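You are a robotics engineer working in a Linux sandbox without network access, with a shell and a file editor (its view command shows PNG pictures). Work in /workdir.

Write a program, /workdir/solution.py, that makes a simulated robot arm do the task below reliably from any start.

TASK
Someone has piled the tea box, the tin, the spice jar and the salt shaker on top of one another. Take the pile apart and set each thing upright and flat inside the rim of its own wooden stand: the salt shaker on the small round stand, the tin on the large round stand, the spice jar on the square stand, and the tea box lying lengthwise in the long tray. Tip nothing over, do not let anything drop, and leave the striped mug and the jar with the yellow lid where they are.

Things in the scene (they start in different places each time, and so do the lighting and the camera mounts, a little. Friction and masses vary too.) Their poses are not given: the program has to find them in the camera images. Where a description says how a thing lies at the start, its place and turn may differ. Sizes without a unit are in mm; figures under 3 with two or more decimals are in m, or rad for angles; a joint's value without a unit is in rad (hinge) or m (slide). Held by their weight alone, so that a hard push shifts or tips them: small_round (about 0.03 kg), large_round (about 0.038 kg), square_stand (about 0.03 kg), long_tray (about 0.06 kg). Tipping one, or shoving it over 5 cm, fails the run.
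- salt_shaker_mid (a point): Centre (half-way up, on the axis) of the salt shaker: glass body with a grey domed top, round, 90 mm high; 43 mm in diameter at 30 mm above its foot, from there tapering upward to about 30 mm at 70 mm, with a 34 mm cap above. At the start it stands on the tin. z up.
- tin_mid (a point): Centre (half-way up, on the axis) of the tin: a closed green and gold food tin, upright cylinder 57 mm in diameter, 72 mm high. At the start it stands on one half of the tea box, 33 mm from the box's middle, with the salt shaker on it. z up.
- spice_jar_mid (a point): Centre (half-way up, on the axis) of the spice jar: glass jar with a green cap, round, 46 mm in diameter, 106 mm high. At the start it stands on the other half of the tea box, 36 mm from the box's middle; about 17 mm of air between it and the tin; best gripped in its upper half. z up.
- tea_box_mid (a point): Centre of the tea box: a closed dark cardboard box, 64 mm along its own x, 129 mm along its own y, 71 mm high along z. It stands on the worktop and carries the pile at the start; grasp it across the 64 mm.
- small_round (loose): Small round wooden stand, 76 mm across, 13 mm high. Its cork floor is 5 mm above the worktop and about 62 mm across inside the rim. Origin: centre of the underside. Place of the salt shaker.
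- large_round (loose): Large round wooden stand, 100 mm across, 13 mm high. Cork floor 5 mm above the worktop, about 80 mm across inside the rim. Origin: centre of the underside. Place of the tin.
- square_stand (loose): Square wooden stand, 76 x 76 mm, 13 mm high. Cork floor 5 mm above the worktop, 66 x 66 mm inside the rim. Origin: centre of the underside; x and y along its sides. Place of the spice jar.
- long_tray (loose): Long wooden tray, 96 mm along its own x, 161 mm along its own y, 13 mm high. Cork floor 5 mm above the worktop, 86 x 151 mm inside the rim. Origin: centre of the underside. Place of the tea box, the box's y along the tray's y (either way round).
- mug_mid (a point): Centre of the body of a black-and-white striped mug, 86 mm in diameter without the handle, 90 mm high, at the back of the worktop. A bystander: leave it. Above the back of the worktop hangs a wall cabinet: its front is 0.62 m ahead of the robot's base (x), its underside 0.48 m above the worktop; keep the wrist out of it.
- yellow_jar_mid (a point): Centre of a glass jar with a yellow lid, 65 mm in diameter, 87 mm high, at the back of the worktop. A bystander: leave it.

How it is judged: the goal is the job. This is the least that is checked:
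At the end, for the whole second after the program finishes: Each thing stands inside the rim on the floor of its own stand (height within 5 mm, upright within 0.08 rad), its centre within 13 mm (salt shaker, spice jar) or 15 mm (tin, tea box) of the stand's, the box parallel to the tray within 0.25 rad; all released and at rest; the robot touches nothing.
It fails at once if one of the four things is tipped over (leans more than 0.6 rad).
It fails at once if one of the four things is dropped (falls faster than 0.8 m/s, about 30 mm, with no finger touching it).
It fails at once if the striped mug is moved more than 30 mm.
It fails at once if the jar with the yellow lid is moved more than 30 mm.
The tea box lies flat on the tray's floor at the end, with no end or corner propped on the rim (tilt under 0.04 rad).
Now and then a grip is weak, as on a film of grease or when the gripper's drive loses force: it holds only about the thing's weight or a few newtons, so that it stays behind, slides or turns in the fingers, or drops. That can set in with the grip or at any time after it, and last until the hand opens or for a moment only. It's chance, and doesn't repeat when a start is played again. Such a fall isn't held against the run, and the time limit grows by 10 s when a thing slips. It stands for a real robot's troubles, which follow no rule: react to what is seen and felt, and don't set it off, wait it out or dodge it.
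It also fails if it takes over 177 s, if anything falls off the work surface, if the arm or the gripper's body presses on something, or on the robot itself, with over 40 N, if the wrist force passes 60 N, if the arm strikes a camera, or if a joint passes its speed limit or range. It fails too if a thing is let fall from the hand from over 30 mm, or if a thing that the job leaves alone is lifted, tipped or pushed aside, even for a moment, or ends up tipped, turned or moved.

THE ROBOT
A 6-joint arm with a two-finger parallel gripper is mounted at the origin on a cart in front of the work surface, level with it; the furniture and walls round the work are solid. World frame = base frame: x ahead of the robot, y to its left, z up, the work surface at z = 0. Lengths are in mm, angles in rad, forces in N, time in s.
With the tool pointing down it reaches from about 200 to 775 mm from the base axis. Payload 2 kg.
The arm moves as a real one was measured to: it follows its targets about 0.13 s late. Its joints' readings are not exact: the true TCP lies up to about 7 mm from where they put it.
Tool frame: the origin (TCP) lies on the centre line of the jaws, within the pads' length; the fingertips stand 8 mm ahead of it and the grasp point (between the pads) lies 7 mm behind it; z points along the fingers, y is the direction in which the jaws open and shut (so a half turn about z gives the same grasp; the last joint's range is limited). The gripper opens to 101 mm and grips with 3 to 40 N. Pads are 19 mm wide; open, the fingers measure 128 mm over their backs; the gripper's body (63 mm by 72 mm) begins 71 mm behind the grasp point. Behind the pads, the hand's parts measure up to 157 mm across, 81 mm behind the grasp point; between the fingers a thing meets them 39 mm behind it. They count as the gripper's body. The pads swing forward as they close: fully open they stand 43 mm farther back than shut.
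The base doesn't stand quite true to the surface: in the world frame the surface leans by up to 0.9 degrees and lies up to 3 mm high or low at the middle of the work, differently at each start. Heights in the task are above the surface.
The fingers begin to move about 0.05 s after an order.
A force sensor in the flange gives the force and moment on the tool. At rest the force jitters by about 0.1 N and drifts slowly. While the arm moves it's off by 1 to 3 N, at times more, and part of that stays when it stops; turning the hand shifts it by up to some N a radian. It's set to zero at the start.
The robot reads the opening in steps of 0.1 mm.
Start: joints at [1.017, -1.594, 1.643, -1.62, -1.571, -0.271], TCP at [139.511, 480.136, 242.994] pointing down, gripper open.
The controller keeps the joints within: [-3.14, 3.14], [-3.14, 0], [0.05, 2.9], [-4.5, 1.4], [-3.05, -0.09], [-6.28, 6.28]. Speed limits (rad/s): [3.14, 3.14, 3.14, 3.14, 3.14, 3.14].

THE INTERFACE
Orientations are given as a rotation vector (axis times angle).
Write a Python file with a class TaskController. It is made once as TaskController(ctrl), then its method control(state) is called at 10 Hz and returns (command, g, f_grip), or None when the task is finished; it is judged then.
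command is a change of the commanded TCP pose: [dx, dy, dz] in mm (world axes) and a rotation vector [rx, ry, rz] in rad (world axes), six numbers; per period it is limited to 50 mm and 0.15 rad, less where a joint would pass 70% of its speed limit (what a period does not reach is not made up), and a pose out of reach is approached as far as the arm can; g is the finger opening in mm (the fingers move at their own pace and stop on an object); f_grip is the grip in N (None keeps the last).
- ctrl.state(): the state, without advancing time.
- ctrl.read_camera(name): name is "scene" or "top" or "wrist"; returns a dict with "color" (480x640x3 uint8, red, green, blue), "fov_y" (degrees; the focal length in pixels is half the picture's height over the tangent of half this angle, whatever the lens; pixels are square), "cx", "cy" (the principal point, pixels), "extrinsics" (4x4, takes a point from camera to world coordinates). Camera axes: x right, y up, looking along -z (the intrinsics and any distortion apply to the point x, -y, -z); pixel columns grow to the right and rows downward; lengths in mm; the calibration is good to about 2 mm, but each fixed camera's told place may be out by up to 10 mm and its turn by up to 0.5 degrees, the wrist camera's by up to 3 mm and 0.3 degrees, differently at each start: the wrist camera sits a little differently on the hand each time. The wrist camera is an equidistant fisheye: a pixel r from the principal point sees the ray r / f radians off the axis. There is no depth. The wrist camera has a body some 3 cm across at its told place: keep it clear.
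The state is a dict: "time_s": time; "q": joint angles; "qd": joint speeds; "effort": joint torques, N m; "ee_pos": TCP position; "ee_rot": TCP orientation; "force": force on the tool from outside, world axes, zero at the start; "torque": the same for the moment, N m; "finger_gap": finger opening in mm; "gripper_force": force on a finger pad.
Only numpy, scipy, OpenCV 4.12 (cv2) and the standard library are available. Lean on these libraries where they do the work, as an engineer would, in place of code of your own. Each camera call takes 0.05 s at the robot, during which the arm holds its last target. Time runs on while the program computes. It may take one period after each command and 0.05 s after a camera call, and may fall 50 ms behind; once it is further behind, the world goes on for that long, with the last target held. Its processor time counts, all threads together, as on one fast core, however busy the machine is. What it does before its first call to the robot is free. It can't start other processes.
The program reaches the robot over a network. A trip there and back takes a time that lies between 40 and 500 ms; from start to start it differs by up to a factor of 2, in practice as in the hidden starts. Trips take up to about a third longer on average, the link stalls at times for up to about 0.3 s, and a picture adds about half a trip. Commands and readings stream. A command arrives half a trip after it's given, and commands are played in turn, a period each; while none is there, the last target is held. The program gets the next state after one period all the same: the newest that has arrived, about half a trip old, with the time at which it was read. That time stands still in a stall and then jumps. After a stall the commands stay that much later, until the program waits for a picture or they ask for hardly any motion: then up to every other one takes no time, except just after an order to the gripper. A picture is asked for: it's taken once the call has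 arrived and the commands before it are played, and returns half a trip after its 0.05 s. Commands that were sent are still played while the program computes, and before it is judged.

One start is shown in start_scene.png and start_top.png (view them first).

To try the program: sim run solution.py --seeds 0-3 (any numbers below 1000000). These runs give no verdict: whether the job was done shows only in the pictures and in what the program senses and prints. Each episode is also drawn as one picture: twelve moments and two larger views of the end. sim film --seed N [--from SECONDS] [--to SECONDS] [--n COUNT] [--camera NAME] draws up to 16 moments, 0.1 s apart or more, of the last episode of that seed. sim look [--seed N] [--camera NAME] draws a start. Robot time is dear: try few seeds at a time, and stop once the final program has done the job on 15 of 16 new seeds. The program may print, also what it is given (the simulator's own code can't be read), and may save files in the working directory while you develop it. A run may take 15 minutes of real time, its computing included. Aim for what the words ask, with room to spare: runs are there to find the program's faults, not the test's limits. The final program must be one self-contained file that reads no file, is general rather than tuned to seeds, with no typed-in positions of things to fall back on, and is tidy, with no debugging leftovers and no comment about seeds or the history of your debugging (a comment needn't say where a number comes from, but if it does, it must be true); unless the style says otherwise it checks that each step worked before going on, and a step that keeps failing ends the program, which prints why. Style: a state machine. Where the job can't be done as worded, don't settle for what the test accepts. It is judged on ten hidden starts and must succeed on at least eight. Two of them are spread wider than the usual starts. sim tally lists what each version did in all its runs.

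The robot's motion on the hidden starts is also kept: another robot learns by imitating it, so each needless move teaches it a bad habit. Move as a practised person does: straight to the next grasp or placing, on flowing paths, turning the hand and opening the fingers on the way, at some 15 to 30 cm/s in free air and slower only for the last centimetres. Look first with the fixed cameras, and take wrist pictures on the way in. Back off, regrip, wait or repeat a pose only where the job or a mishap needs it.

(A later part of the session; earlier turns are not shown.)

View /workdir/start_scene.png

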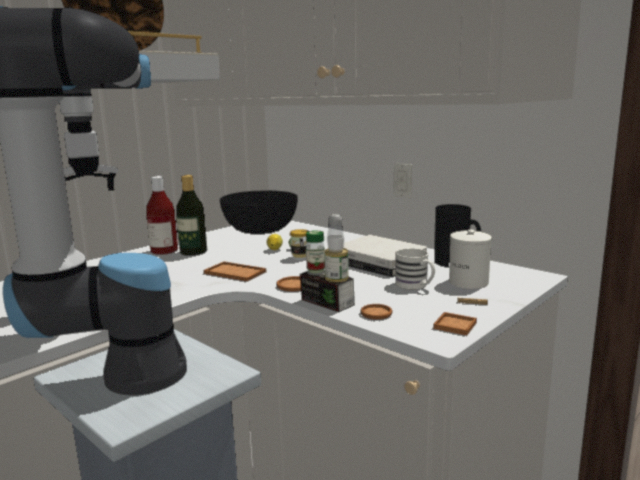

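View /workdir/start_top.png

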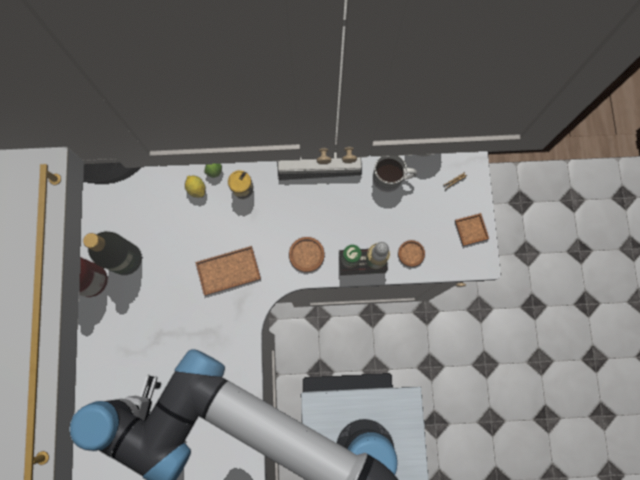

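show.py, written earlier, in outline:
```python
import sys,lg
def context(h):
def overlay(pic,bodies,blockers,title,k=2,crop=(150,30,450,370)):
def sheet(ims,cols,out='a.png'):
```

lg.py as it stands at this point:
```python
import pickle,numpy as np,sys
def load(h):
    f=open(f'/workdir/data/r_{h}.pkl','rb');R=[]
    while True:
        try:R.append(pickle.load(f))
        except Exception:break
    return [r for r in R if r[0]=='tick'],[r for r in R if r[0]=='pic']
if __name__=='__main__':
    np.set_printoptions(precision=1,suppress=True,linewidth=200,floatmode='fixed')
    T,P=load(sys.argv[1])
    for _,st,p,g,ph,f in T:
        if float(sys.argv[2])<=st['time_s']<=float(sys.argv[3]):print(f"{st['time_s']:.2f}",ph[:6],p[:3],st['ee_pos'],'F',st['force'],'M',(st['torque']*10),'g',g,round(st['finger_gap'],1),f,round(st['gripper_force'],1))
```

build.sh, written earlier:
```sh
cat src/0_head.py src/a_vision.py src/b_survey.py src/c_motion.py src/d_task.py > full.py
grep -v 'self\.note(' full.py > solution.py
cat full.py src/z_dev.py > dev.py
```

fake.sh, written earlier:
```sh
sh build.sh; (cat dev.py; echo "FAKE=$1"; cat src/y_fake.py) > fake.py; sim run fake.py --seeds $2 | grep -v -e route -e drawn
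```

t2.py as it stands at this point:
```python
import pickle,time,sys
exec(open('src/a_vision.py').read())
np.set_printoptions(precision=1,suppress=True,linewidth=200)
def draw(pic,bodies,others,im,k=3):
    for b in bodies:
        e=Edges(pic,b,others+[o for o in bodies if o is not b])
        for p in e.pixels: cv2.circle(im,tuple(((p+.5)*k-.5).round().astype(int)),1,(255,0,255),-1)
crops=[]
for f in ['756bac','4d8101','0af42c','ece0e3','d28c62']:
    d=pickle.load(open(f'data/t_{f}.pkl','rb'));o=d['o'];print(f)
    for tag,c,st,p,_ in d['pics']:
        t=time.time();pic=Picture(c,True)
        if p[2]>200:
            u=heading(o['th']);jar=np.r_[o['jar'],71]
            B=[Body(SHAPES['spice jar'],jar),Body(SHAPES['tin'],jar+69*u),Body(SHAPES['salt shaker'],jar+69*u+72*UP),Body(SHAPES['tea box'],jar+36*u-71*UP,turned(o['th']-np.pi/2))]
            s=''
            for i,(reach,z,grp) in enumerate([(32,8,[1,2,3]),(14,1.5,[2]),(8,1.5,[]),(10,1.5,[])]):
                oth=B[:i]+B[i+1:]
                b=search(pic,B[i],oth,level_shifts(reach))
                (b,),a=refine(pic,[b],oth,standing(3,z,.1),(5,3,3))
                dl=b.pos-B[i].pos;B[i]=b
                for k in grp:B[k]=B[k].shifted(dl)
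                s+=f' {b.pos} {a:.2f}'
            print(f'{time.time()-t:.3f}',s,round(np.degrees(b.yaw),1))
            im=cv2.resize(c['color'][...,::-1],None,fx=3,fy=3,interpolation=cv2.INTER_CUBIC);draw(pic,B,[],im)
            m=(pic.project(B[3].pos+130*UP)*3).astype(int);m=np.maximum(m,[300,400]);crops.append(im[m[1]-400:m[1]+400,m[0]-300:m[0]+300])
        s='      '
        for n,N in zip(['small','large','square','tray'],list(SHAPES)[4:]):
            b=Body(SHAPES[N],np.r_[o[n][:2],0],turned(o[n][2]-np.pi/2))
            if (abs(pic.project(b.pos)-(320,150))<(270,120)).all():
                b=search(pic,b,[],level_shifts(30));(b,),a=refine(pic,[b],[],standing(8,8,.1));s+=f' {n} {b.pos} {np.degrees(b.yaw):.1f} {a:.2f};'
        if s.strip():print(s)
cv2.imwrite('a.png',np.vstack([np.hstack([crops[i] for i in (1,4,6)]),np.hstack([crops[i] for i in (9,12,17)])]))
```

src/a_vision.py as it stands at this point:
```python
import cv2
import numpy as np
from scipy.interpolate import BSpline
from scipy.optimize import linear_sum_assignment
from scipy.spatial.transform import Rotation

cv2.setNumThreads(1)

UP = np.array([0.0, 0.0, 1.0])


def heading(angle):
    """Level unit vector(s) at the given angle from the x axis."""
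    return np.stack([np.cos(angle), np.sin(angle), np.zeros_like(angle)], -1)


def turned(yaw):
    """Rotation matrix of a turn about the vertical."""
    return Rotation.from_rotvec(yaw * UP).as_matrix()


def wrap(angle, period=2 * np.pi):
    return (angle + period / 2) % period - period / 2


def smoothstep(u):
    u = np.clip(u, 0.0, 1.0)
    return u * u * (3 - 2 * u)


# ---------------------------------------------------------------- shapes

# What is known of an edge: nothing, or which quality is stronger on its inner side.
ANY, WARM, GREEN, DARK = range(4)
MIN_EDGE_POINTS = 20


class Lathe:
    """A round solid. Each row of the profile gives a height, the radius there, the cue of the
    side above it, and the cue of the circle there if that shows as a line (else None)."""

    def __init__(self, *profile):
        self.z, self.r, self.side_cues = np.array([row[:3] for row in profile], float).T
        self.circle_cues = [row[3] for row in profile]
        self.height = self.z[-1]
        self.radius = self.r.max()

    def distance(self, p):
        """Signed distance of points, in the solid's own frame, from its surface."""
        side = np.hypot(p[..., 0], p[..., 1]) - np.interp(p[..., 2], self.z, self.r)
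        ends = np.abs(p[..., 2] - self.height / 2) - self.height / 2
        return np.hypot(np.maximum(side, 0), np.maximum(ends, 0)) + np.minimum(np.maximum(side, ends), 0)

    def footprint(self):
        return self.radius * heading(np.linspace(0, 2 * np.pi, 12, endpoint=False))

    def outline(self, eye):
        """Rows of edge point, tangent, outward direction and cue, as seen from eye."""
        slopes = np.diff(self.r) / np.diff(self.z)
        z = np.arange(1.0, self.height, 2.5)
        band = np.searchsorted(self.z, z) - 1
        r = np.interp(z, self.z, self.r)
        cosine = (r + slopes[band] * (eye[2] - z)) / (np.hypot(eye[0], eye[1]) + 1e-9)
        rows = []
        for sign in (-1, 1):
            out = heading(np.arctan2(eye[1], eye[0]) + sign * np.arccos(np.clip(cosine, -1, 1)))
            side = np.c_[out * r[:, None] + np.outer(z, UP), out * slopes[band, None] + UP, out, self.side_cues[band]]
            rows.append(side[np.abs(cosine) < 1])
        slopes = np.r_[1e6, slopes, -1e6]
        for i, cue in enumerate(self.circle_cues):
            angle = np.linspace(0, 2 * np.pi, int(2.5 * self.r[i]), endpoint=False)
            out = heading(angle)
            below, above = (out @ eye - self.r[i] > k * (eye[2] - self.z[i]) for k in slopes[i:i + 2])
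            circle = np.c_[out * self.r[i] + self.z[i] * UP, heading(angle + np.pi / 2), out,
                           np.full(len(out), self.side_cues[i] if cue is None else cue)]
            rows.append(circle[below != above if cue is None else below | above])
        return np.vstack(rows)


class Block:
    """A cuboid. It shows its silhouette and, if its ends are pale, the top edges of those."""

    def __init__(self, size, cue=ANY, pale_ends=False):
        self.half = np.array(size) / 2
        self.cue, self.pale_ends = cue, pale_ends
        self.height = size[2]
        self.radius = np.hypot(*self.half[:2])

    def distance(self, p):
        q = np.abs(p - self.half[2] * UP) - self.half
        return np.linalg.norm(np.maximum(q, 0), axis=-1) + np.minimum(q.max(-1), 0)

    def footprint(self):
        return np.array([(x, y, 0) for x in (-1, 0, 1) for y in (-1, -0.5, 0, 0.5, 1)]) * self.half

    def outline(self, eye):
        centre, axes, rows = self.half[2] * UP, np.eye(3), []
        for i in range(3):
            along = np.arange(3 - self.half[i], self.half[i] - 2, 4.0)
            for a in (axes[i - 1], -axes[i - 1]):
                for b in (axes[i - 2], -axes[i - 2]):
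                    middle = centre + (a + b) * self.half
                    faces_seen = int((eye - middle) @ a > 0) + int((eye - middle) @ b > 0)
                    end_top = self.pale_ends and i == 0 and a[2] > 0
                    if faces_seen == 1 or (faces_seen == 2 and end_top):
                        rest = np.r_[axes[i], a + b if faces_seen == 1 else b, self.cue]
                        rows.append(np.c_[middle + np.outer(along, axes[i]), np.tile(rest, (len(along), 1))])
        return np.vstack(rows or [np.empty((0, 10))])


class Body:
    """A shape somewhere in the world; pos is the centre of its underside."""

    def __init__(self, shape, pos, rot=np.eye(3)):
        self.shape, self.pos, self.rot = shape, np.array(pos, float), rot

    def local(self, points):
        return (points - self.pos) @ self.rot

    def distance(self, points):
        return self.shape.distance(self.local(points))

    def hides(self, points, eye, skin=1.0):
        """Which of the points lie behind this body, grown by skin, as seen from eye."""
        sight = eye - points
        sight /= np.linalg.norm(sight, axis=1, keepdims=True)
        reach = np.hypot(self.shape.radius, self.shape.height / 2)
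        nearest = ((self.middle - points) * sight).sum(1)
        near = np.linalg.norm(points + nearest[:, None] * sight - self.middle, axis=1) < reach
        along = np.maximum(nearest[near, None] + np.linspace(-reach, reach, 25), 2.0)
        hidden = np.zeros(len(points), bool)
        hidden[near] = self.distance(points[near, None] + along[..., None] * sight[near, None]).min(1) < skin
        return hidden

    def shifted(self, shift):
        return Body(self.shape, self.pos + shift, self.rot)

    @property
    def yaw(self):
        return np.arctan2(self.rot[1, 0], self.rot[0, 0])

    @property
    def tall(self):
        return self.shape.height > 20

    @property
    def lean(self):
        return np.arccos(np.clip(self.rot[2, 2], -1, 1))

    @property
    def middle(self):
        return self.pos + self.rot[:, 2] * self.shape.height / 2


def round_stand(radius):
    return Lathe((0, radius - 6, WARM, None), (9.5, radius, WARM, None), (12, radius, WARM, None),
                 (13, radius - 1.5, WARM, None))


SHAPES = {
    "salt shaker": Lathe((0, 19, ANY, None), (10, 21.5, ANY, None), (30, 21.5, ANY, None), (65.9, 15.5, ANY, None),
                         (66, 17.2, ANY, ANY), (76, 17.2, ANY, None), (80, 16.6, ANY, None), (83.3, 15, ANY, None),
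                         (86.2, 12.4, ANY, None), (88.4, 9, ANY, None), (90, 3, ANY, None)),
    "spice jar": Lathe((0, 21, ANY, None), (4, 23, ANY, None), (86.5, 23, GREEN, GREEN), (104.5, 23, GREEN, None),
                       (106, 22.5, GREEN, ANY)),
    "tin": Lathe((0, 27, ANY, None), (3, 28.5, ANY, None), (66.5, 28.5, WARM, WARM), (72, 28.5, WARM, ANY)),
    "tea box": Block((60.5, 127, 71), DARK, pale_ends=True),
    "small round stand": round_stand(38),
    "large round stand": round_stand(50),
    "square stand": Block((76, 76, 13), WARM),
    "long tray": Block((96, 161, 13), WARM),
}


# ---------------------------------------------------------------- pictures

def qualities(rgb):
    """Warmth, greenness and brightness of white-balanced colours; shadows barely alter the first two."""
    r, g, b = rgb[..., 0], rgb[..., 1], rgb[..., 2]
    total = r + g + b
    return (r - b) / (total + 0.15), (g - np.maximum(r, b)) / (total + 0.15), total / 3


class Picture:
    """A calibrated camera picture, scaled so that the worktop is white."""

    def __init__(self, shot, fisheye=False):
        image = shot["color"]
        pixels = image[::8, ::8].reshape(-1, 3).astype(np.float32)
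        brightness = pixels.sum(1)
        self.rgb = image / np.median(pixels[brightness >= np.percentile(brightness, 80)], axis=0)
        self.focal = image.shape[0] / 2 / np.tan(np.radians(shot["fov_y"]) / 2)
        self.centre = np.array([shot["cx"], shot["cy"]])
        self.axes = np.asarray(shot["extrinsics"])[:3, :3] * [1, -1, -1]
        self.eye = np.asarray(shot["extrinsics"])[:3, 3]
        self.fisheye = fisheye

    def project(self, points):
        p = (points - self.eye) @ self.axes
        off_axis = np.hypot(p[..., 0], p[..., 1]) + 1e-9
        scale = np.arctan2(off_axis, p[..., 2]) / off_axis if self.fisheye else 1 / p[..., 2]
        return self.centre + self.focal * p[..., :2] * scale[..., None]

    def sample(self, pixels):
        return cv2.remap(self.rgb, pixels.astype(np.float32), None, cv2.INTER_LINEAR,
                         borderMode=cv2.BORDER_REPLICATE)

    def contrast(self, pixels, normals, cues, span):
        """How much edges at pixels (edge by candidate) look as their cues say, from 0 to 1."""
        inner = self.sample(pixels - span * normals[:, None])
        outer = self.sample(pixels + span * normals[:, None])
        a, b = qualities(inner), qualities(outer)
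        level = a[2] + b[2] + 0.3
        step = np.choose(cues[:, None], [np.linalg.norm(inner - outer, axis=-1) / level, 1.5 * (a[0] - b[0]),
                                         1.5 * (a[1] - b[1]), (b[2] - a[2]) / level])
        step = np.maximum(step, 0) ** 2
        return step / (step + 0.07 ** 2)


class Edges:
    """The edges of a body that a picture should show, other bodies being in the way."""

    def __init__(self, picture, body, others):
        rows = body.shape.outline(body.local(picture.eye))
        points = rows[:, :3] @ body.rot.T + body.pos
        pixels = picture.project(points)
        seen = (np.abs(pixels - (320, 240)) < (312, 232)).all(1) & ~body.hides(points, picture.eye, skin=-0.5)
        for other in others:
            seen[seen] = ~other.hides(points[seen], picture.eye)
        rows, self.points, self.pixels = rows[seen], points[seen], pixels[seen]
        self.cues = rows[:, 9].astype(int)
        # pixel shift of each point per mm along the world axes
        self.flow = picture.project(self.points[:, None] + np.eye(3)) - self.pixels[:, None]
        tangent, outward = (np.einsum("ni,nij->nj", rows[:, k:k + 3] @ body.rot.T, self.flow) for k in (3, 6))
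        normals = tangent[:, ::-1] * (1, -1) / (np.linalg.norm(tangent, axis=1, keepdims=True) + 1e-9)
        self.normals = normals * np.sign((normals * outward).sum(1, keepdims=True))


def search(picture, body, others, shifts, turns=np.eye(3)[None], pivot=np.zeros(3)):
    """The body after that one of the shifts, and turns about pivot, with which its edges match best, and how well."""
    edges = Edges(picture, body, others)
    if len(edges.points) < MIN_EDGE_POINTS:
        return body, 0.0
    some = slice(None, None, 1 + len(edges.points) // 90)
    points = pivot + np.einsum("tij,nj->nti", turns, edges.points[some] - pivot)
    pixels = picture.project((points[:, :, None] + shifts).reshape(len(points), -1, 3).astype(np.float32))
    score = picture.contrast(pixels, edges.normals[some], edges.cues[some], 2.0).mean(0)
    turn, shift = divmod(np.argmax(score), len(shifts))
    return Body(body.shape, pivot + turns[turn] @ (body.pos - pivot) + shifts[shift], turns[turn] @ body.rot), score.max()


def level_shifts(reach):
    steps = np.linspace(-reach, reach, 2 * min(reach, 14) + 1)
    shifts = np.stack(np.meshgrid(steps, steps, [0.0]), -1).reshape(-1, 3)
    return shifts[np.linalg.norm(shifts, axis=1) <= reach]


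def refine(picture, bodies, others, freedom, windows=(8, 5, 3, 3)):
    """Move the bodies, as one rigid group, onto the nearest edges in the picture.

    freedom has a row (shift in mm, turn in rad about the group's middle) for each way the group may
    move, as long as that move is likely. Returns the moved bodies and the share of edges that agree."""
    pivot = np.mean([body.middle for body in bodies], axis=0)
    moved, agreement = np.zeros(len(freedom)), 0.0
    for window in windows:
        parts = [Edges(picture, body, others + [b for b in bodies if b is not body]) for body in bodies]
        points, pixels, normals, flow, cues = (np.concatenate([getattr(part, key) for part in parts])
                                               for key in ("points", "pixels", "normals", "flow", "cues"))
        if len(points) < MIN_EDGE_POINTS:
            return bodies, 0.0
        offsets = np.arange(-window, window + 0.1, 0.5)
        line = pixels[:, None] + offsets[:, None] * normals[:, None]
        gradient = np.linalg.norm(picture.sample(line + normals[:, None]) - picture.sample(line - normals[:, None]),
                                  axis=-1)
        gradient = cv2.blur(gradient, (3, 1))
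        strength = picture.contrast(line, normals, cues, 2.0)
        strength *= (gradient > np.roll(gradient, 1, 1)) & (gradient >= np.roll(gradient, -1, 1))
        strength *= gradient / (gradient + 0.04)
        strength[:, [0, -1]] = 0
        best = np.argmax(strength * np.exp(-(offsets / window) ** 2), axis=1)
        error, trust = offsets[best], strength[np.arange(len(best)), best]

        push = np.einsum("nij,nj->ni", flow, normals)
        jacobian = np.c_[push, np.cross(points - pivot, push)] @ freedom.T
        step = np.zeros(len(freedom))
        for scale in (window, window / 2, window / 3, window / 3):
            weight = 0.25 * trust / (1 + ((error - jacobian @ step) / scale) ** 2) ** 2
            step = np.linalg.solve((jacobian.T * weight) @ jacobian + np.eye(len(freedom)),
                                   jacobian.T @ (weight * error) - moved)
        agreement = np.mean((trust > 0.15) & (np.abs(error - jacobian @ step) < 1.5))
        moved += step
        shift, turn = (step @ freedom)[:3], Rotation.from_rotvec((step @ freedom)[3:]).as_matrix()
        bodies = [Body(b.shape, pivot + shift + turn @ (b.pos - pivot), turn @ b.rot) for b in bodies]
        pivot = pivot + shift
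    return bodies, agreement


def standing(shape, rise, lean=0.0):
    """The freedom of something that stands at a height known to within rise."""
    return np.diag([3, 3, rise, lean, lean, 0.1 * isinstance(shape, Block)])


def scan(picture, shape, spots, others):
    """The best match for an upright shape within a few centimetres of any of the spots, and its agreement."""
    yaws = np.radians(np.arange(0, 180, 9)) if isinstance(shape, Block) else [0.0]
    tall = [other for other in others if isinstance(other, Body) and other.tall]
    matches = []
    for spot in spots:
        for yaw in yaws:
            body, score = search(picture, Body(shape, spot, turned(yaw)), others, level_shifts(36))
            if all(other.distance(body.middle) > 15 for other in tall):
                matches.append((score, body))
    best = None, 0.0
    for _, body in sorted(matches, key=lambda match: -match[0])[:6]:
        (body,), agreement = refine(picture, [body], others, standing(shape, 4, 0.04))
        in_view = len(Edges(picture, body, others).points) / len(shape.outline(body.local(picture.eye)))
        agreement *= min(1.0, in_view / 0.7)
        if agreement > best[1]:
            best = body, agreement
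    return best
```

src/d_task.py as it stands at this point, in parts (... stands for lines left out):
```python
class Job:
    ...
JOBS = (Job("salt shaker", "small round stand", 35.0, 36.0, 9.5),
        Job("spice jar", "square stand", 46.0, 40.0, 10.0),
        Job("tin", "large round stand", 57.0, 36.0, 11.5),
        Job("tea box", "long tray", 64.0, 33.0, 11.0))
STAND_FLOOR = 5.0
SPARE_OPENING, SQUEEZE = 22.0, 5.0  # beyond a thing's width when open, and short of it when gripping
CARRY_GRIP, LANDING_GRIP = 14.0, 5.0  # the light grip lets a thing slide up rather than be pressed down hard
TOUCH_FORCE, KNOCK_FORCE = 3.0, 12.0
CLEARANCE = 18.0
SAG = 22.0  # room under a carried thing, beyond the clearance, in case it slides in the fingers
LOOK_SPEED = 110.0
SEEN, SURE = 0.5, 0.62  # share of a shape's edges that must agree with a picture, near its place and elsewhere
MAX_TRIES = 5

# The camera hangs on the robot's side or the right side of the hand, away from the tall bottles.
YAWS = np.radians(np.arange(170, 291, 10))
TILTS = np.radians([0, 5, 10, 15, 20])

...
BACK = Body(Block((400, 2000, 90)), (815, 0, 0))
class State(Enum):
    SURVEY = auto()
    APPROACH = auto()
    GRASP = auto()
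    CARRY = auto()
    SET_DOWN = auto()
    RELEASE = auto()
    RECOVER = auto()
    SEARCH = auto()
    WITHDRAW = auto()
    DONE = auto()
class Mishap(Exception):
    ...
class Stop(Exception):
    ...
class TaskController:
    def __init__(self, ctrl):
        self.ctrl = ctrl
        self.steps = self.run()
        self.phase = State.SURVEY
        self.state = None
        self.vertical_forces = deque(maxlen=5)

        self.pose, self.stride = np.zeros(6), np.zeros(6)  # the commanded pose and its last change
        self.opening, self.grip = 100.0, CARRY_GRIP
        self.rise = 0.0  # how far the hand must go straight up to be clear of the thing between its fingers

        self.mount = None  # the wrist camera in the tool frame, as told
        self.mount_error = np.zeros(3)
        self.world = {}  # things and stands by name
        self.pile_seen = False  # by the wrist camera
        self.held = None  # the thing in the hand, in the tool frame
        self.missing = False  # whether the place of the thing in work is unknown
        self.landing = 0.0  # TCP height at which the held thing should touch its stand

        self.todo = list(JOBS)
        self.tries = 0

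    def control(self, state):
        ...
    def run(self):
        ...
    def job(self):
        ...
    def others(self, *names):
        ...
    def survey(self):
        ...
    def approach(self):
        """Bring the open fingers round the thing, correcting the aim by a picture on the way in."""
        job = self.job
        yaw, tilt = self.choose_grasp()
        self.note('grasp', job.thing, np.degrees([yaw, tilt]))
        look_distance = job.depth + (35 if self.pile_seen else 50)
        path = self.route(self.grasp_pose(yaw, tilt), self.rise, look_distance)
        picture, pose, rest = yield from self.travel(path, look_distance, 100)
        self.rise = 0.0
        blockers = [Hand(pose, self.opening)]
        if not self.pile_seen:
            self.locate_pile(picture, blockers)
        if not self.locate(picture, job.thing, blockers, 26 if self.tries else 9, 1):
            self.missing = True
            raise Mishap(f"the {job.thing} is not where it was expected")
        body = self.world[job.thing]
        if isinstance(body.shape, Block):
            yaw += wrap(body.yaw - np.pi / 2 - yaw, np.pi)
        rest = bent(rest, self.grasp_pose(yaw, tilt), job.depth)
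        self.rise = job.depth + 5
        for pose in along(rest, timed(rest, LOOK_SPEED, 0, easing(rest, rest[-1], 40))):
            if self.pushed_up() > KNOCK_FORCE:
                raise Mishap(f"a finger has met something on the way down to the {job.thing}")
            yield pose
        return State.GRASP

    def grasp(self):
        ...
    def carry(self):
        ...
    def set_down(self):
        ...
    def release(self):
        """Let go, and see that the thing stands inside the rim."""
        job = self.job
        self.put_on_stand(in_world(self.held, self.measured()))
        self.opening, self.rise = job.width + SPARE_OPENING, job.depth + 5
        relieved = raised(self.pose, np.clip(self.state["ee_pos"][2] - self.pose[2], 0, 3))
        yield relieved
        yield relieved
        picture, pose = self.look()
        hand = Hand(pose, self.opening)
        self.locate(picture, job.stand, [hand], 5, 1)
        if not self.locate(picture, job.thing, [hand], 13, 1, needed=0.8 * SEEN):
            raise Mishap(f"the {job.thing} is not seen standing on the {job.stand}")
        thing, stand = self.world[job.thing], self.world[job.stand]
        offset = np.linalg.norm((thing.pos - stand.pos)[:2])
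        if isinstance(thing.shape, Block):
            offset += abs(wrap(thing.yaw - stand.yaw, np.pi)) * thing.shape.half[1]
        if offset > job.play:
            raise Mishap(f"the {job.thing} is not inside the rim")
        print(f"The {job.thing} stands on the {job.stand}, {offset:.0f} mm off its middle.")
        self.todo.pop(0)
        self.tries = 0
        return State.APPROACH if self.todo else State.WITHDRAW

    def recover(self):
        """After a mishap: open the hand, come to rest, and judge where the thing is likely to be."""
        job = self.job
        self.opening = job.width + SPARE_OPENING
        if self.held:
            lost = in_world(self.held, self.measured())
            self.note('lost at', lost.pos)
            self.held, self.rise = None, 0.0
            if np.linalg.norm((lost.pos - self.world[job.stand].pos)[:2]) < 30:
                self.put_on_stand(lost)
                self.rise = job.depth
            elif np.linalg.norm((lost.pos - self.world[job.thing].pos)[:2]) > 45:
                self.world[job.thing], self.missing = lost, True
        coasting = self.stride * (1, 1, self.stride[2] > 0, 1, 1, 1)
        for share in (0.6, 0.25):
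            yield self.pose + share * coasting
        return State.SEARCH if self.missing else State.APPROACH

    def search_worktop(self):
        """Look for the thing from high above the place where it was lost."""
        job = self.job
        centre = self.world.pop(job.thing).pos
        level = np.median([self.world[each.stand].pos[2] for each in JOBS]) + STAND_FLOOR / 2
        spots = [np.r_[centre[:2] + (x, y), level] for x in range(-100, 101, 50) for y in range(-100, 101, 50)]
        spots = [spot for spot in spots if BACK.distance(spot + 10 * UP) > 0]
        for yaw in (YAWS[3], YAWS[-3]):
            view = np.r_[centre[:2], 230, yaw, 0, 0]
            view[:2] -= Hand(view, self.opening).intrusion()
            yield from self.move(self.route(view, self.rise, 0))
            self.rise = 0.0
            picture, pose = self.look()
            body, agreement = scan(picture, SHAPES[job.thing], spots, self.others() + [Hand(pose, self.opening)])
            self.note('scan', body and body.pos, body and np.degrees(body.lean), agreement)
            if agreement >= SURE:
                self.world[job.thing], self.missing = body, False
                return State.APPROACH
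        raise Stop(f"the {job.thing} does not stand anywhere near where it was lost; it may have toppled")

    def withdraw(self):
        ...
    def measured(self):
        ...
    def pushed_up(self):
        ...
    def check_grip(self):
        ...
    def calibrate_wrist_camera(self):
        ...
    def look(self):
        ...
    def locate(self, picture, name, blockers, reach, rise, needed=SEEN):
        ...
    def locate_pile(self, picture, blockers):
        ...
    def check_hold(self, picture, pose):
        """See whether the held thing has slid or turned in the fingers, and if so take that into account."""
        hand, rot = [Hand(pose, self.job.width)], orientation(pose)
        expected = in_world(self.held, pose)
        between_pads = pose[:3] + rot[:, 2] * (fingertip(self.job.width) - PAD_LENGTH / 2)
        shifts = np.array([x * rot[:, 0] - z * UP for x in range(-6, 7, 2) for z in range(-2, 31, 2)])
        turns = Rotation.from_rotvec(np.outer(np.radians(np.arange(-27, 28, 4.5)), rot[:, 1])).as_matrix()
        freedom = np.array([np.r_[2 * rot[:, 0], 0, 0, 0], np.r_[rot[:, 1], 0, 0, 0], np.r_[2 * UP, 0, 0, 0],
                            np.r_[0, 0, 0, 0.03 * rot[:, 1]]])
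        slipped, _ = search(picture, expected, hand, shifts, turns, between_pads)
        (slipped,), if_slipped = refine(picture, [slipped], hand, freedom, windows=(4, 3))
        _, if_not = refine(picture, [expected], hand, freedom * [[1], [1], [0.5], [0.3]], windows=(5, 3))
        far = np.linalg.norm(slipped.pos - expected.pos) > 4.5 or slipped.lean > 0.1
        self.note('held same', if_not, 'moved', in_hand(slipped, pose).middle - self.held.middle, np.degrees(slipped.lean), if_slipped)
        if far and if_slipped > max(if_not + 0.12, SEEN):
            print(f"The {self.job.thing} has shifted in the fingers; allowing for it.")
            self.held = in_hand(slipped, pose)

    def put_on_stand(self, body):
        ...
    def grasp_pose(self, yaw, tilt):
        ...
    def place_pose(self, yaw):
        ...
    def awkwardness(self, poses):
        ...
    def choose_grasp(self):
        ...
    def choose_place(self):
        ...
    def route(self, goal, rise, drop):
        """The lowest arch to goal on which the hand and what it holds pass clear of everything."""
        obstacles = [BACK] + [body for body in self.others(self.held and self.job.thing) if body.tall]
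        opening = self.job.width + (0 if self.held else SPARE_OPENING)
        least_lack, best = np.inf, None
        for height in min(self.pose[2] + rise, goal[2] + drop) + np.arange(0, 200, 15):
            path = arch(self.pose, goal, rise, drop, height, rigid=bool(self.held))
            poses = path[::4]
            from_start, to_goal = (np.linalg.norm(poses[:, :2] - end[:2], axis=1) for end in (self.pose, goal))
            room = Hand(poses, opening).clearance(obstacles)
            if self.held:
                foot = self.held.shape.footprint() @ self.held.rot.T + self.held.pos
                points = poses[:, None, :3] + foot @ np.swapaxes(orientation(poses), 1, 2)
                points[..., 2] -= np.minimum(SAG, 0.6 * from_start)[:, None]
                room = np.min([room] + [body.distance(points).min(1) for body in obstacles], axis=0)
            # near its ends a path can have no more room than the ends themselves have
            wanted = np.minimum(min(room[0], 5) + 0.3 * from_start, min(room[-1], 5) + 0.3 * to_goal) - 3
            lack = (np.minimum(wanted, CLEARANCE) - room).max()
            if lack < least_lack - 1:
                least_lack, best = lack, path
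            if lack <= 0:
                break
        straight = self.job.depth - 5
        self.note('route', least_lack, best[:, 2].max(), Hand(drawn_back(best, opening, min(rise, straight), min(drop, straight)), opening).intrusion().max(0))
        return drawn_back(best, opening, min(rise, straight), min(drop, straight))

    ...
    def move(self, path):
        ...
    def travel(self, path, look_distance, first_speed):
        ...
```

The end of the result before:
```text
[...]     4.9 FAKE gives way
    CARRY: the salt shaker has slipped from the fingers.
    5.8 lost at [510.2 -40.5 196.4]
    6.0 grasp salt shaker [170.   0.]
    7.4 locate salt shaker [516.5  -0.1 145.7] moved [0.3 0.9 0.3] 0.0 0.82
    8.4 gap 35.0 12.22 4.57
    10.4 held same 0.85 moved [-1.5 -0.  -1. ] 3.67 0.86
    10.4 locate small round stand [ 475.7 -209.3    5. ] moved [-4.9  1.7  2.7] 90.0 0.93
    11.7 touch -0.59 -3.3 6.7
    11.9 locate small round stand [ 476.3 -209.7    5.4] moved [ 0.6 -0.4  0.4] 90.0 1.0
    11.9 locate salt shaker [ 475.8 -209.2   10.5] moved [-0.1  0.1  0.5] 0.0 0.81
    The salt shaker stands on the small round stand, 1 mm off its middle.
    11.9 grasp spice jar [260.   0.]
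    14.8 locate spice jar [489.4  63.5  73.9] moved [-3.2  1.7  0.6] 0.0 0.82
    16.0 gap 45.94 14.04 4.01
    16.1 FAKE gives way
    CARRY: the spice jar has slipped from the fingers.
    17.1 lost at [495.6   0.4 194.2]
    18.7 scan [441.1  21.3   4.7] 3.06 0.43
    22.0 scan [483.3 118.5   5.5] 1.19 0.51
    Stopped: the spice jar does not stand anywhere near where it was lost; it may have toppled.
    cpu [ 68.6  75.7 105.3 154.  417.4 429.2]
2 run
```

```bash
cd /workdir; python3 - <<'E'
s=open('src/a_vision.py').read()
s=s.replace("        agreement = np.mean((trust > 0.15) & (np.abs(error - jacobian @ step) < 1.5))\n","        tolerance = np.maximum(1.5, 0.8 * np.linalg.norm(push, axis=1))\n        agreement = np.mean((trust > 0.15) & (np.abs(error - jacobian @ step) < tolerance))\n")
open('src/a_vision.py','w').write(s)
s=open('src/d_task.py').read()
s=s.replace('''        self.missing = False  # whether the place of the thing in work is unknown
''','''        self.missing = False  # whether the place of the thing in work is unknown
        self.lost_at = None  # where the hand was when the thing was last missed
''')
a=s.index("        if self.held:\n            lost =");b=s.index("        coasting =")
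s=s[:a]+'''        if self.held:
            lost = in_world(self.held, self.measured())
            self.note('lost at', lost.pos)
            self.held, self.lost_at, self.rise = None, lost.pos, 0.0
            if np.linalg.norm((lost.pos - self.world[job.stand].pos)[:2]) < 30:
                self.put_on_stand(lost)
                self.rise = job.depth
            else:  # if it was missed soon after lifting, it has most likely stayed behind
                self.missing = np.linalg.norm((lost.pos - self.world[job.thing].pos)[:2]) > 120
'''+s[b:]
s=s.replace("        centre = self.world.pop(job.thing).pos\n","        expected = self.world.pop(job.thing).pos\n        centre = expected if self.lost_at is None else self.lost_at\n")
s=s.replace("        self.tries = 0\n        return State.APPROACH if","        self.tries, self.lost_at = 0, None\n        return State.APPROACH if")
s=s.replace("SEEN, SURE = 0.5, 0.62","SEEN, SURE = 0.5, 0.66")
s=s.replace("max(if_not + 0.12, SEEN)","max(if_not + 0.12, 0.8 * SEEN)")
open('src/d_task.py','w').write(s)
E
sh build.sh; cat > t7.py <<'E'
from show import *
import glob,os,time
H=[os.path.basename(f)[2:8] for f in sorted(glob.glob('data/r_*.pkl'),key=os.path.getmtime)]
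rng=np.random.default_rng(0);S={}
for h in H:
    T,P=lg.load(h)
    gf=[(round(r[1]['time_s'],1),round(r[1]['gripper_force'],1)) for r in T if r[4]=='CARRY' and r[5]==14 and r[1]['gripper_force']<9]
    if gf:print(h,'low grip force',gf[:6])
    if h in('756bac','5e02f9','074304','0fd01b','742356'):continue
    for i,(pic,pose,r,nx) in enumerate(context(h)):
        thing=r[6];job=[j for j in JOBS if j.thing==thing][0]
        if r[2] not in('APPROACH','CARRY','RELEASE') or nx is r:continue
        W={k:Body(SHAPES[k],*v) for k,v in nx[4].items()}
        name=job.stand if r[2]=='CARRY' else thing
        if name not in W:continue
        c=TaskController(None);c.todo=[job];bl=[Hand(pose,job.width+22*(r[2]!='CARRY'))]
        if r[2]=='CARRY':c.held=Body(SHAPES[thing],*r[5]);bl.append(in_world(c.held,pose))
        for reach in (12,26):
          for k in range(3):
            c.world=dict(W);c.world[name]=W[name].shifted(heading(rng.uniform(0,6.28))*reach*.6)
            oth=[b for n,b in W.items() if n!=name and b.tall and not(c.held and n==thing)]+bl
            b,_=search(pic,c.world[name],oth,level_shifts(reach));(b,),a=refine(pic,[b],oth,standing(b.shape,4 if c.held else 1))
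            e=np.linalg.norm((b.pos-W[name].pos)[:2]);S.setdefault((r[2],name,reach),[]).append((e,a))
            if e>3.5:print('  ',h,i,r[2],name,reach,round(e,1),round(a,2))
for k,v in S.items():v=np.array(v);print(k,len(v),'err max',v[:,0].max().round(1),'agree min/mean',v[:,1].min().round(2),v[:,1].mean().round(2))
E
python3 t7.py
```

```text
074304 low grip force [(18.6, 7.5), (18.7, 7.0), (18.8, 6.4), (18.9, 7.3)]
6c4c9d low grip force [(6.2, 0.0), (6.3, 0.0), (6.4, 0.0), (6.5, 0.0), (6.6, 0.0), (6.7, 0.0)]
   6c4c9d 1 CARRY small round stand 12 3.9 1.0
   6c4c9d 1 CARRY small round stand 12 3.9 1.0
   6c4c9d 1 CARRY small round stand 12 3.8 1.0
   6c4c9d 1 CARRY small round stand 26 3.8 1.0
   6c4c9d 1 CARRY small round stand 26 3.9 1.0
   6c4c9d 1 CARRY small round stand 26 3.8 1.0
0a0a9a low grip force [(6.0, 0.0), (6.3, 0.0), (6.4, 0.0)]
6bf8ae low grip force [(13.2, 0.0), (13.3, 0.0), (13.4, 0.0), (13.5, 0.0)]
   6bf8ae 4 CARRY square stand 12 14.2 1.0
   6bf8ae 4 CARRY square stand 12 6.0 0.51
   6bf8ae 4 CARRY square stand 12 6.0 0.51
   6bf8ae 4 CARRY square stand 26 14.1 1.0
   6bf8ae 4 CARRY square stand 26 14.0 1.0
   6bf8ae 4 CARRY square stand 26 14.2 1.0
321ede low grip force [(14.4, 0.0), (14.5, 0.0), (14.6, 0.0), (14.6, 0.0)]
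   321ede 4 CARRY square stand 12 6.9 0.93
   321ede 4 CARRY square stand 12 7.0 0.93
   321ede 4 CARRY square stand 12 6.9 0.93
   321ede 4 CARRY square stand 26 6.9 0.93
   321ede 4 CARRY square stand 26 7.0 0.93
   321ede 4 CARRY square stand 26 6.9 0.93
29e838 low grip force [(19.0, 0.0), (19.1, 0.0), (19.2, 0.0), (19.3, 0.0)]
   29e838 7 CARRY large round stand 12 12.3 1.0
   29e838 7 CARRY large round stand 12 12.3 1.0
   29e838 7 CARRY large round stand 12 12.3 1.0
   29e838 7 CARRY large round stand 26 12.3 1.0
   29e838 7 CARRY large round stand 26 12.3 1.0
   29e838 7 CARRY large round stand 26 12.3 1.0
bdd59e low grip force [(25.8, 0.0), (25.9, 0.0)]
826111 low grip force [(4.2, 0.3), (4.3, 0.0), (4.4, 0.0), (4.5, 0.0), (4.6, 0.0), (4.7, 0.0)]
173bf4 low grip force [(5.2, 0.0), (5.3, 0.0), (5.4, 0.0), (5.5, 0.0), (5.6, 0.0), (5.7, 0.0)]
('APPROACH', 'salt shaker', 12) 39 err max 0.1 agree min/mean 0.71 0.81
('APPROACH', 'salt shaker', 26) 39 err max 0.2 agree min/mean 0.72 0.81
('CARRY', 'small round stand', 12) 36 err max 3.9 agree min/mean 0.75 0.97
('CARRY', 'small round stand', 26) 36 err max 3.9 agree min/mean 0.75 0.97
('RELEASE', 'salt shaker', 12) 30 err max 0.6 agree min/mean 0.69 0.79
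('RELEASE', 'salt shaker', 26) 30 err max 0.8 agree min/mean 0.7 0.79
('APPROACH', 'spice jar', 12) 27 err max 0.4 agree min/mean 0.79 0.85
('APPROACH', 'spice jar', 26) 27 err max 0.4 agree min/mean 0.79 0.84
('CARRY', 'square stand', 12) 27 err max 14.2 agree min/mean 0.51 0.95
('CARRY', 'square stand', 26) 27 err max 14.2 agree min/mean 0.93 0.99
('RELEASE', 'spice jar', 12) 21 err max 1.4 agree min/mean 0.77 0.84
('RELEASE', 'spice jar', 26) 21 err max 1.4 agree min/mean 0.78 0.84
('APPROACH', 'tin', 12) 21 err max 0.6 agree min/mean 0.73 0.79
('APPROACH', 'tin', 26) 21 err max 0.5 agree min/mean 0.74 0.8
('CARRY', 'large round stand', 12) 21 err max 12.3 agree min/mean 0.97 1.0
('CARRY', 'large round stand', 26) 21 err max 12.3 agree min/mean 0.97 1.0
('RELEASE', 'tin', 12) 15 err max 0.6 agree min/mean 0.66 0.8
('RELEASE', 'tin', 26) 15 err max 3.3 agree min/mean 0.66 0.79
('APPROACH', 'tea box', 12) 15 err max 0.3 agree min/mean 0.72 0.82
('APPROACH', 'tea box', 26) 15 err max 0.3 agree min/mean 0.71 0.82
('CARRY', 'long tray', 12) 15 err max 0.2 agree min/mean 0.94 0.98
('CARRY', 'long tray', 26) 15 err max 0.6 agree min/mean 0.94 0.98
```

```bash
cd /workdir; python3 lg.py 074304 18.0 20.2; sed -i 's/26 if self.tries else 9, 1/26 if self.tries else 14, 1/' src/d_task.py; sh fake.sh "{'salt shaker':('open',1,6),'spice jar':('open',2,6),'tin':('low',62,5),'tea box':('open',12,4)}" 15,16 | grep -v -e "locate.*stand" -e "held same"
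```

```text
18.08 GRASP [560.4 -57.3 109.2] [560.3 -57.3 111.8] F [-3.8  5.9  0.1] M [-2.7  1.2 -1.0] g 52.0 79.0 14.0 0.0
18.17 GRASP [560.4 -57.3 109.2] [560.3 -57.3 110.0] F [-4.1  5.4  0.5] M [-2.8  1.3 -1.0] g 52.0 69.8 14.0 0.0
18.28 CARRY [560.4 -57.3 112.9] [560.5 -57.4 109.5] F [-4.9  5.6  6.2] M [ 0.3  5.6 -0.3] g 52.0 56.9 14.0 13.9
18.38 CARRY [560.4 -57.3 123.6] [560.6 -57.4 109.6] F [-4.9  5.2  5.9] M [ 0.0  5.5 -0.3] g 52.0 56.9 14.0 13.9
18.48 CARRY [560.4 -57.3 138.9] [560.5 -57.4 109.5] F [-3.9  5.3  1.9] M [-2.4  1.3 -1.1] g 52.0 56.9 14.0 14.0
18.58 CARRY [559.9 -61.8 148.3] [560.3 -57.3 110.8] F [-3.8  5.6 -1.1] M [-3.4  0.3 -1.3] g 52.0 57.0 14.0 7.5
18.68 CARRY [558.3 -76.5 153.5] [560.3 -57.3 116.9] F [-3.6  4.9 -0.8] M [-3.1  0.9 -1.2] g 52.0 57.0 14.0 7.0
18.76 CARRY [555.9 -99.1 156.7] [560.3 -57.3 125.1] F [-3.7  5.8 -0.0] M [-3.1  0.8 -1.2] g 52.0 57.0 14.0 6.4
18.88 CARRY [ 552.8 -127.1  158.6] [560.3 -59.1 139.5] F [-4.6  6.4  0.9] M [-1.0  2.4 -0.8] g 52.0 56.7 14.0 7.3
18.98 FIND [ 550.9 -144.0  159.7] [559.6 -66.7 148.3] F [-3.9  8.0  0.7] M [-1.2  0.8 -1.0] g 79.0 52.2 14.0 0.0
19.08 FIND [ 550.2 -150.7  160.2] [557.8 -84.1 153.9] F [-3.4  6.0 -0.1] M [-1.2  1.1 -0.8] g 79.0 52.0 14.0 0.0
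19.18 APPROA [ 550.6 -147.1  161.4] [ 555.4 -107.5  156.9] F [-6.0  4.9 -0.0] M [-3.0  1.3 -1.0] g 79.0 52.0 14.0 0.0
19.25 APPROA [ 551.8 -136.3  164.9] [ 553.6 -123.0  158.2] F [-2.6  5.0  1.2] M [-3.5  1.3 -1.0] g 79.0 59.2 14.0 0.0
19.38 APPROA [ 553.7 -118.4  168.6] [ 551.1 -143.6  159.6] F [-3.6  4.4  0.6] M [-4.4  1.5 -1.0] g 79.0 76.0 14.0 0.0
19.48 APPROA [ 555.4 -103.6  169.4] [ 550.6 -147.6  160.4] F [-4.3  4.6  0.1] M [-4.1  1.3 -1.1] g 79.0 79.0 14.0 0.0
19.57 APPROA [556.2 -96.4 169.3] [ 551.0 -143.3  162.4] F [-4.0  5.0 -0.1] M [-3.9  1.3 -1.0] g 79.0 79.0 14.0 0.0
19.94 APPROA [558.3 -82.6 168.5] [ 555.3 -104.6  169.3] F [-4.1  5.8  0.3] M [-2.1  1.1 -1.0] g 79.0 79.0 14.0 0.0
20.04 APPROA [561.8 -65.4 165.5] [ 555.5 -102.6  169.3] F [-5.0  5.2  0.4] M [-3.5  1.4 -0.9] g 79.0 79.0 14.0 0.0
20.14 APPROA [564.7 -56.1 158.5] [556.4 -96.0 169.2] F [-4.7  5.4  1.0] M [-3.5  1.3 -1.1] g 79.0 79.0 14.0 0.0
seed 15: ran (60.14 s, 5.63 s of it while the program computed)
  peaks (forces smoothed over 0.04 s; joint_speed as a share of its limit): {'wrist_N': 13.83, 'joint_speed': 0.45}
  printed:
    log 826111
    0.0 eye [-2.2  2.6  0.1] 0.5
    0.0 grasp salt shaker [170.   0.]
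    2.7 locate spice jar [408.7 364.4  69.3] moved [ 8.7 -7.6 -1.7] 0.0 0.85
    2.7 locate tin [398.4 295.7  69.3] moved [ 0.4 -0.6  0. ] 0.0 0.81
    2.7 locate tea box [405.2 330.2  -1.6] moved [2.1 1.4 0.1] 173.3 0.94
    2.7 locate salt shaker [399.7 290.6 141.3] moved [ 1.3 -5.1 -0.1] 0.0 0.81
    3.9 gap 35.0 12.15 5.13
    3.9 FAKE gives way
    CARRY: the salt shaker has slipped from the fingers.
    4.9 lost at [416.  226.6 191.6]
    5.1 grasp salt shaker [170.   0.]
    6.5 locate salt shaker [397.5 292.8 141.1] moved [-2.2  2.2 -0.2] 0.0 0.78
    7.7 gap 35.0 12.09 6.62
    11.8 touch -3.15 -5.9 8.44
    11.9 locate salt shaker [ 492.7 -108.     2.2] moved [ 0.5 -1.  -0.2] 0.0 0.79
    The salt shaker stands on the small round stand, 1 mm off its middle.
    11.9 grasp spice jar [230.   0.]
    14.9 locate spice jar [405.5 371.2  69.2] moved [-3.2  6.8 -0.2] 0.0 0.75
    15.9 gap 45.94 14.01 3.92
    16.0 FAKE gives way
    CARRY: the spice jar has slipped from the fingers.
    16.9 lost at [449.5 312.8 186.7]
    17.1 grasp spice jar [230.   0.]
    18.3 locate spice jar [402.9 370.9  69. ] moved [-2.6 -0.3 -0.2] 0.0 0.73
    19.3 gap 45.94 14.06 3.66
    The spice jar has shifted in the fingers; allowing for it.
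    22.1 touch 3.59 0.1 13.13
    22.3 locate spice jar [526.3 210.8   4.7] moved [1.2 1.1 1.5] 0.0 0.68
    The spice jar stands on the square stand, 2 mm off its middle.
    22.3 grasp tin [230.   0.]
    24.1 locate tin [396.3 300.3  69.5] moved [-2.1  4.6  0.2] 0.0 0.67
    25.1 gap 56.89 14.23 5.06
    27.9 FAKE gives way
    SET_DOWN: the tin has slipped from the fingers.
    28.9 lost at [ 521.6 -317.6    6.2]
    29.1 grasp tin [230.   0.]
    29.5 locate tin [ 504.1 -336.4   -1.3] moved [-17.5 -18.8   0.2] -0.0 0.41
    APPROACH: the tin is not where it was expected.
    30.9 scan [ 399.5 -312.3    3.9] 1.02 0.77
    30.9 grasp tin [200.   0.]
    32.5 locate tin [ 378.1 -324.3    3.8] moved [-21.5 -12.   -0.1] 0.0 0.32
    APPROACH: the tin is not where it was expected.
    33.9 scan [ 541.7 -292.5    2.1] 2.17 0.69
    33.9 grasp tin [200.   0.]
    35.5 locate tin [ 541.2 -290.9    1.8] moved [-0.4  1.6 -0.4] -0.09 0.63
    36.5 gap 58.6 13.31 4.8
    The tin has shifted in the fingers; allowing for it.
    38.9 touch 1.84 -0.6 3.2
    39.1 locate tin [ 526.8 -305.2    2. ] moved [-0.4 -1.   1.2] -0.08 0.83
    The tin stands on the large round stand, 2 mm off its middle.
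    39.1 grasp tea box [263.3   0. ]
    42.6 locate tea box [398.9 337.7  -0.8] moved [-6.4  7.5  0.8] 173.53 0.79
    43.6 gap 63.84 16.47 4.66
    CARRY: the tea box has slipped from the fingers.
    44.4 lost at [405.8 320.4 108.6]
    44.6 grasp tea box [263.5   0. ]
    45.8 locate tea box [402.4 340.9  -0.2] moved [3.5 3.2 0.6] 169.17 0.82
    46.8 gap 63.84 17.4 4.92
    48.0 FAKE gives way
    CARRY: the tea box has slipped from the fingers.
    48.6 lost at [479.2 113.9 155.5]
    50.2 scan [511.3  32.9  -0.4] 0.06 0.6
    55.8 scan [527.1  33.5  -0.3] 0.53 0.65
    Stopped: the tea box does not stand anywhere near where it was lost; it may have toppled.
    cpu [ 110.2  129.   394.3  399.3 4943.9 5040.7]
seed 16: ran (59.0 s, 7.65 s of it while the program computed)
  peaks (forces smoothed over 0.04 s; joint_speed as a share of its limit): {'wrist_N': 14.99, 'joint_speed': 0.43}
  printed:
    log 173bf4
    0.0 eye [-0.2  0.5  0.1] 0.48
    0.0 grasp salt shaker [170.   0.]
    3.8 locate spice jar [492.6  61.8  73.3] moved [10.6  7.8  2.3] 0.0 0.81
    3.8 locate tin [516.   -4.5  73.3] moved [-1.3 -1.8 -0. ] 0.0 0.86
    3.8 locate tea box [506.7  27.7   2.3] moved [ 1.2 -0.5  0. ] -163.74 1.0
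    3.8 locate salt shaker [516.2  -1.  145.4] moved [0.1 3.5 0.2] 0.0 0.75
    4.9 gap 35.11 11.91 6.38
    4.9 FAKE gives way
    CARRY: the salt shaker has slipped from the fingers.
    5.8 lost at [510.2 -40.5 196.4]
    6.0 grasp salt shaker [170.   0.]
    7.4 locate salt shaker [516.5  -0.1 145.7] moved [0.3 0.9 0.3] 0.0 0.82
    8.4 gap 35.0 12.22 4.57
    11.5 touch 1.33 -1.3 11.88
    11.7 locate salt shaker [ 475.7 -209.1   10.4] moved [-0.3  0.2  0.4] 0.0 0.87
    The salt shaker stands on the small round stand, 1 mm off its middle.
    11.7 grasp spice jar [260.   0.]
    14.6 locate spice jar [489.4  63.5  74. ] moved [-3.2  1.7  0.7] 0.0 0.82
    15.7 gap 45.94 14.04 4.03
    15.7 FAKE gives way
    CARRY: the spice jar has slipped from the fingers.
    16.9 lost at [495.8  -1.9 195. ]
    17.1 grasp spice jar [260.   0.]
    18.7 locate spice jar [489.2  63.2  74.4] moved [-0.2 -0.3  0.5] 0.0 0.85
    19.8 gap 45.94 14.08 4.1
    23.8 touch 0.64 -2.0 11.02
    24.0 locate spice jar [ 518.9 -345.7   12.6] moved [0.2 0.6 1. ] 0.0 0.69
    The spice jar stands on the square stand, 1 mm off its middle.
    24.0 grasp tin [260.   0.]
    26.5 locate tin [514.5  -1.3  73.8] moved [-1.5  3.1  0.5] 0.0 0.76
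    27.5 gap 56.89 14.52 3.44
    29.2 FAKE gives way
    30.1 touch 4.38 1.4 6.82
    30.3 locate tin [519.4 183.7   9.1] moved [-2.9 -8.3  0.5] 0.0 0.64
    The tin stands on the large round stand, 5 mm off its middle.
    30.3 grasp tea box [286.3   0. ]
    32.3 locate tea box [501.7  28.5   3. ] moved [-5.1  0.8  0.7] -163.2 0.55
    33.4 gap 63.84 17.61 4.65
    CARRY: the tea box has slipped from the fingers.
    34.1 lost at [501.5  30.1  53.7]
    34.3 grasp tea box [286.8   0. ]
    35.4 locate tea box [500.8  28.    3.6] moved [-0.8 -0.4  0.6] -163.05 0.59
    36.4 gap 63.84 14.71 8.92
    37.5 FAKE gives way
    CARRY: the tea box has slipped from the fingers.
    38.9 lost at [417.3 364.4  72.8]
    39.1 grasp tea box [257.6   0. ]
    40.3 locate tea box [403.  352.8   7.4] moved [-14.3 -11.6   0.1] 165.5 0.42
    APPROACH: the tea box is not where it was expected.
    41.8 scan [408.6 361.1   9.1] 0.71 0.68
    41.8 grasp tea box [255.7   0. ]
    46.4 locate tea box [397.5 348.5   9.1] moved [-11.1 -12.6  -0. ] 165.37 0.39
    APPROACH: the tea box is not where it was expected.
    47.9 scan [408.5 356.6   7.2] 0.39 0.61
    53.4 scan [421.  347.9  14.4] 2.76 0.76
    53.4 grasp tea box [255.8   0. ]
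    57.5 locate tea box [417.1 348.7  14.4] moved [-4.   0.8  0. ] 166.02 0.37
    APPROACH: the tea box is not where it was expected.
    Stopped: 5 tries with the tea box have failed.
    cpu [ 111.3  111.3  136.3 4713.2 4720.3 4928. ]
2 run
```

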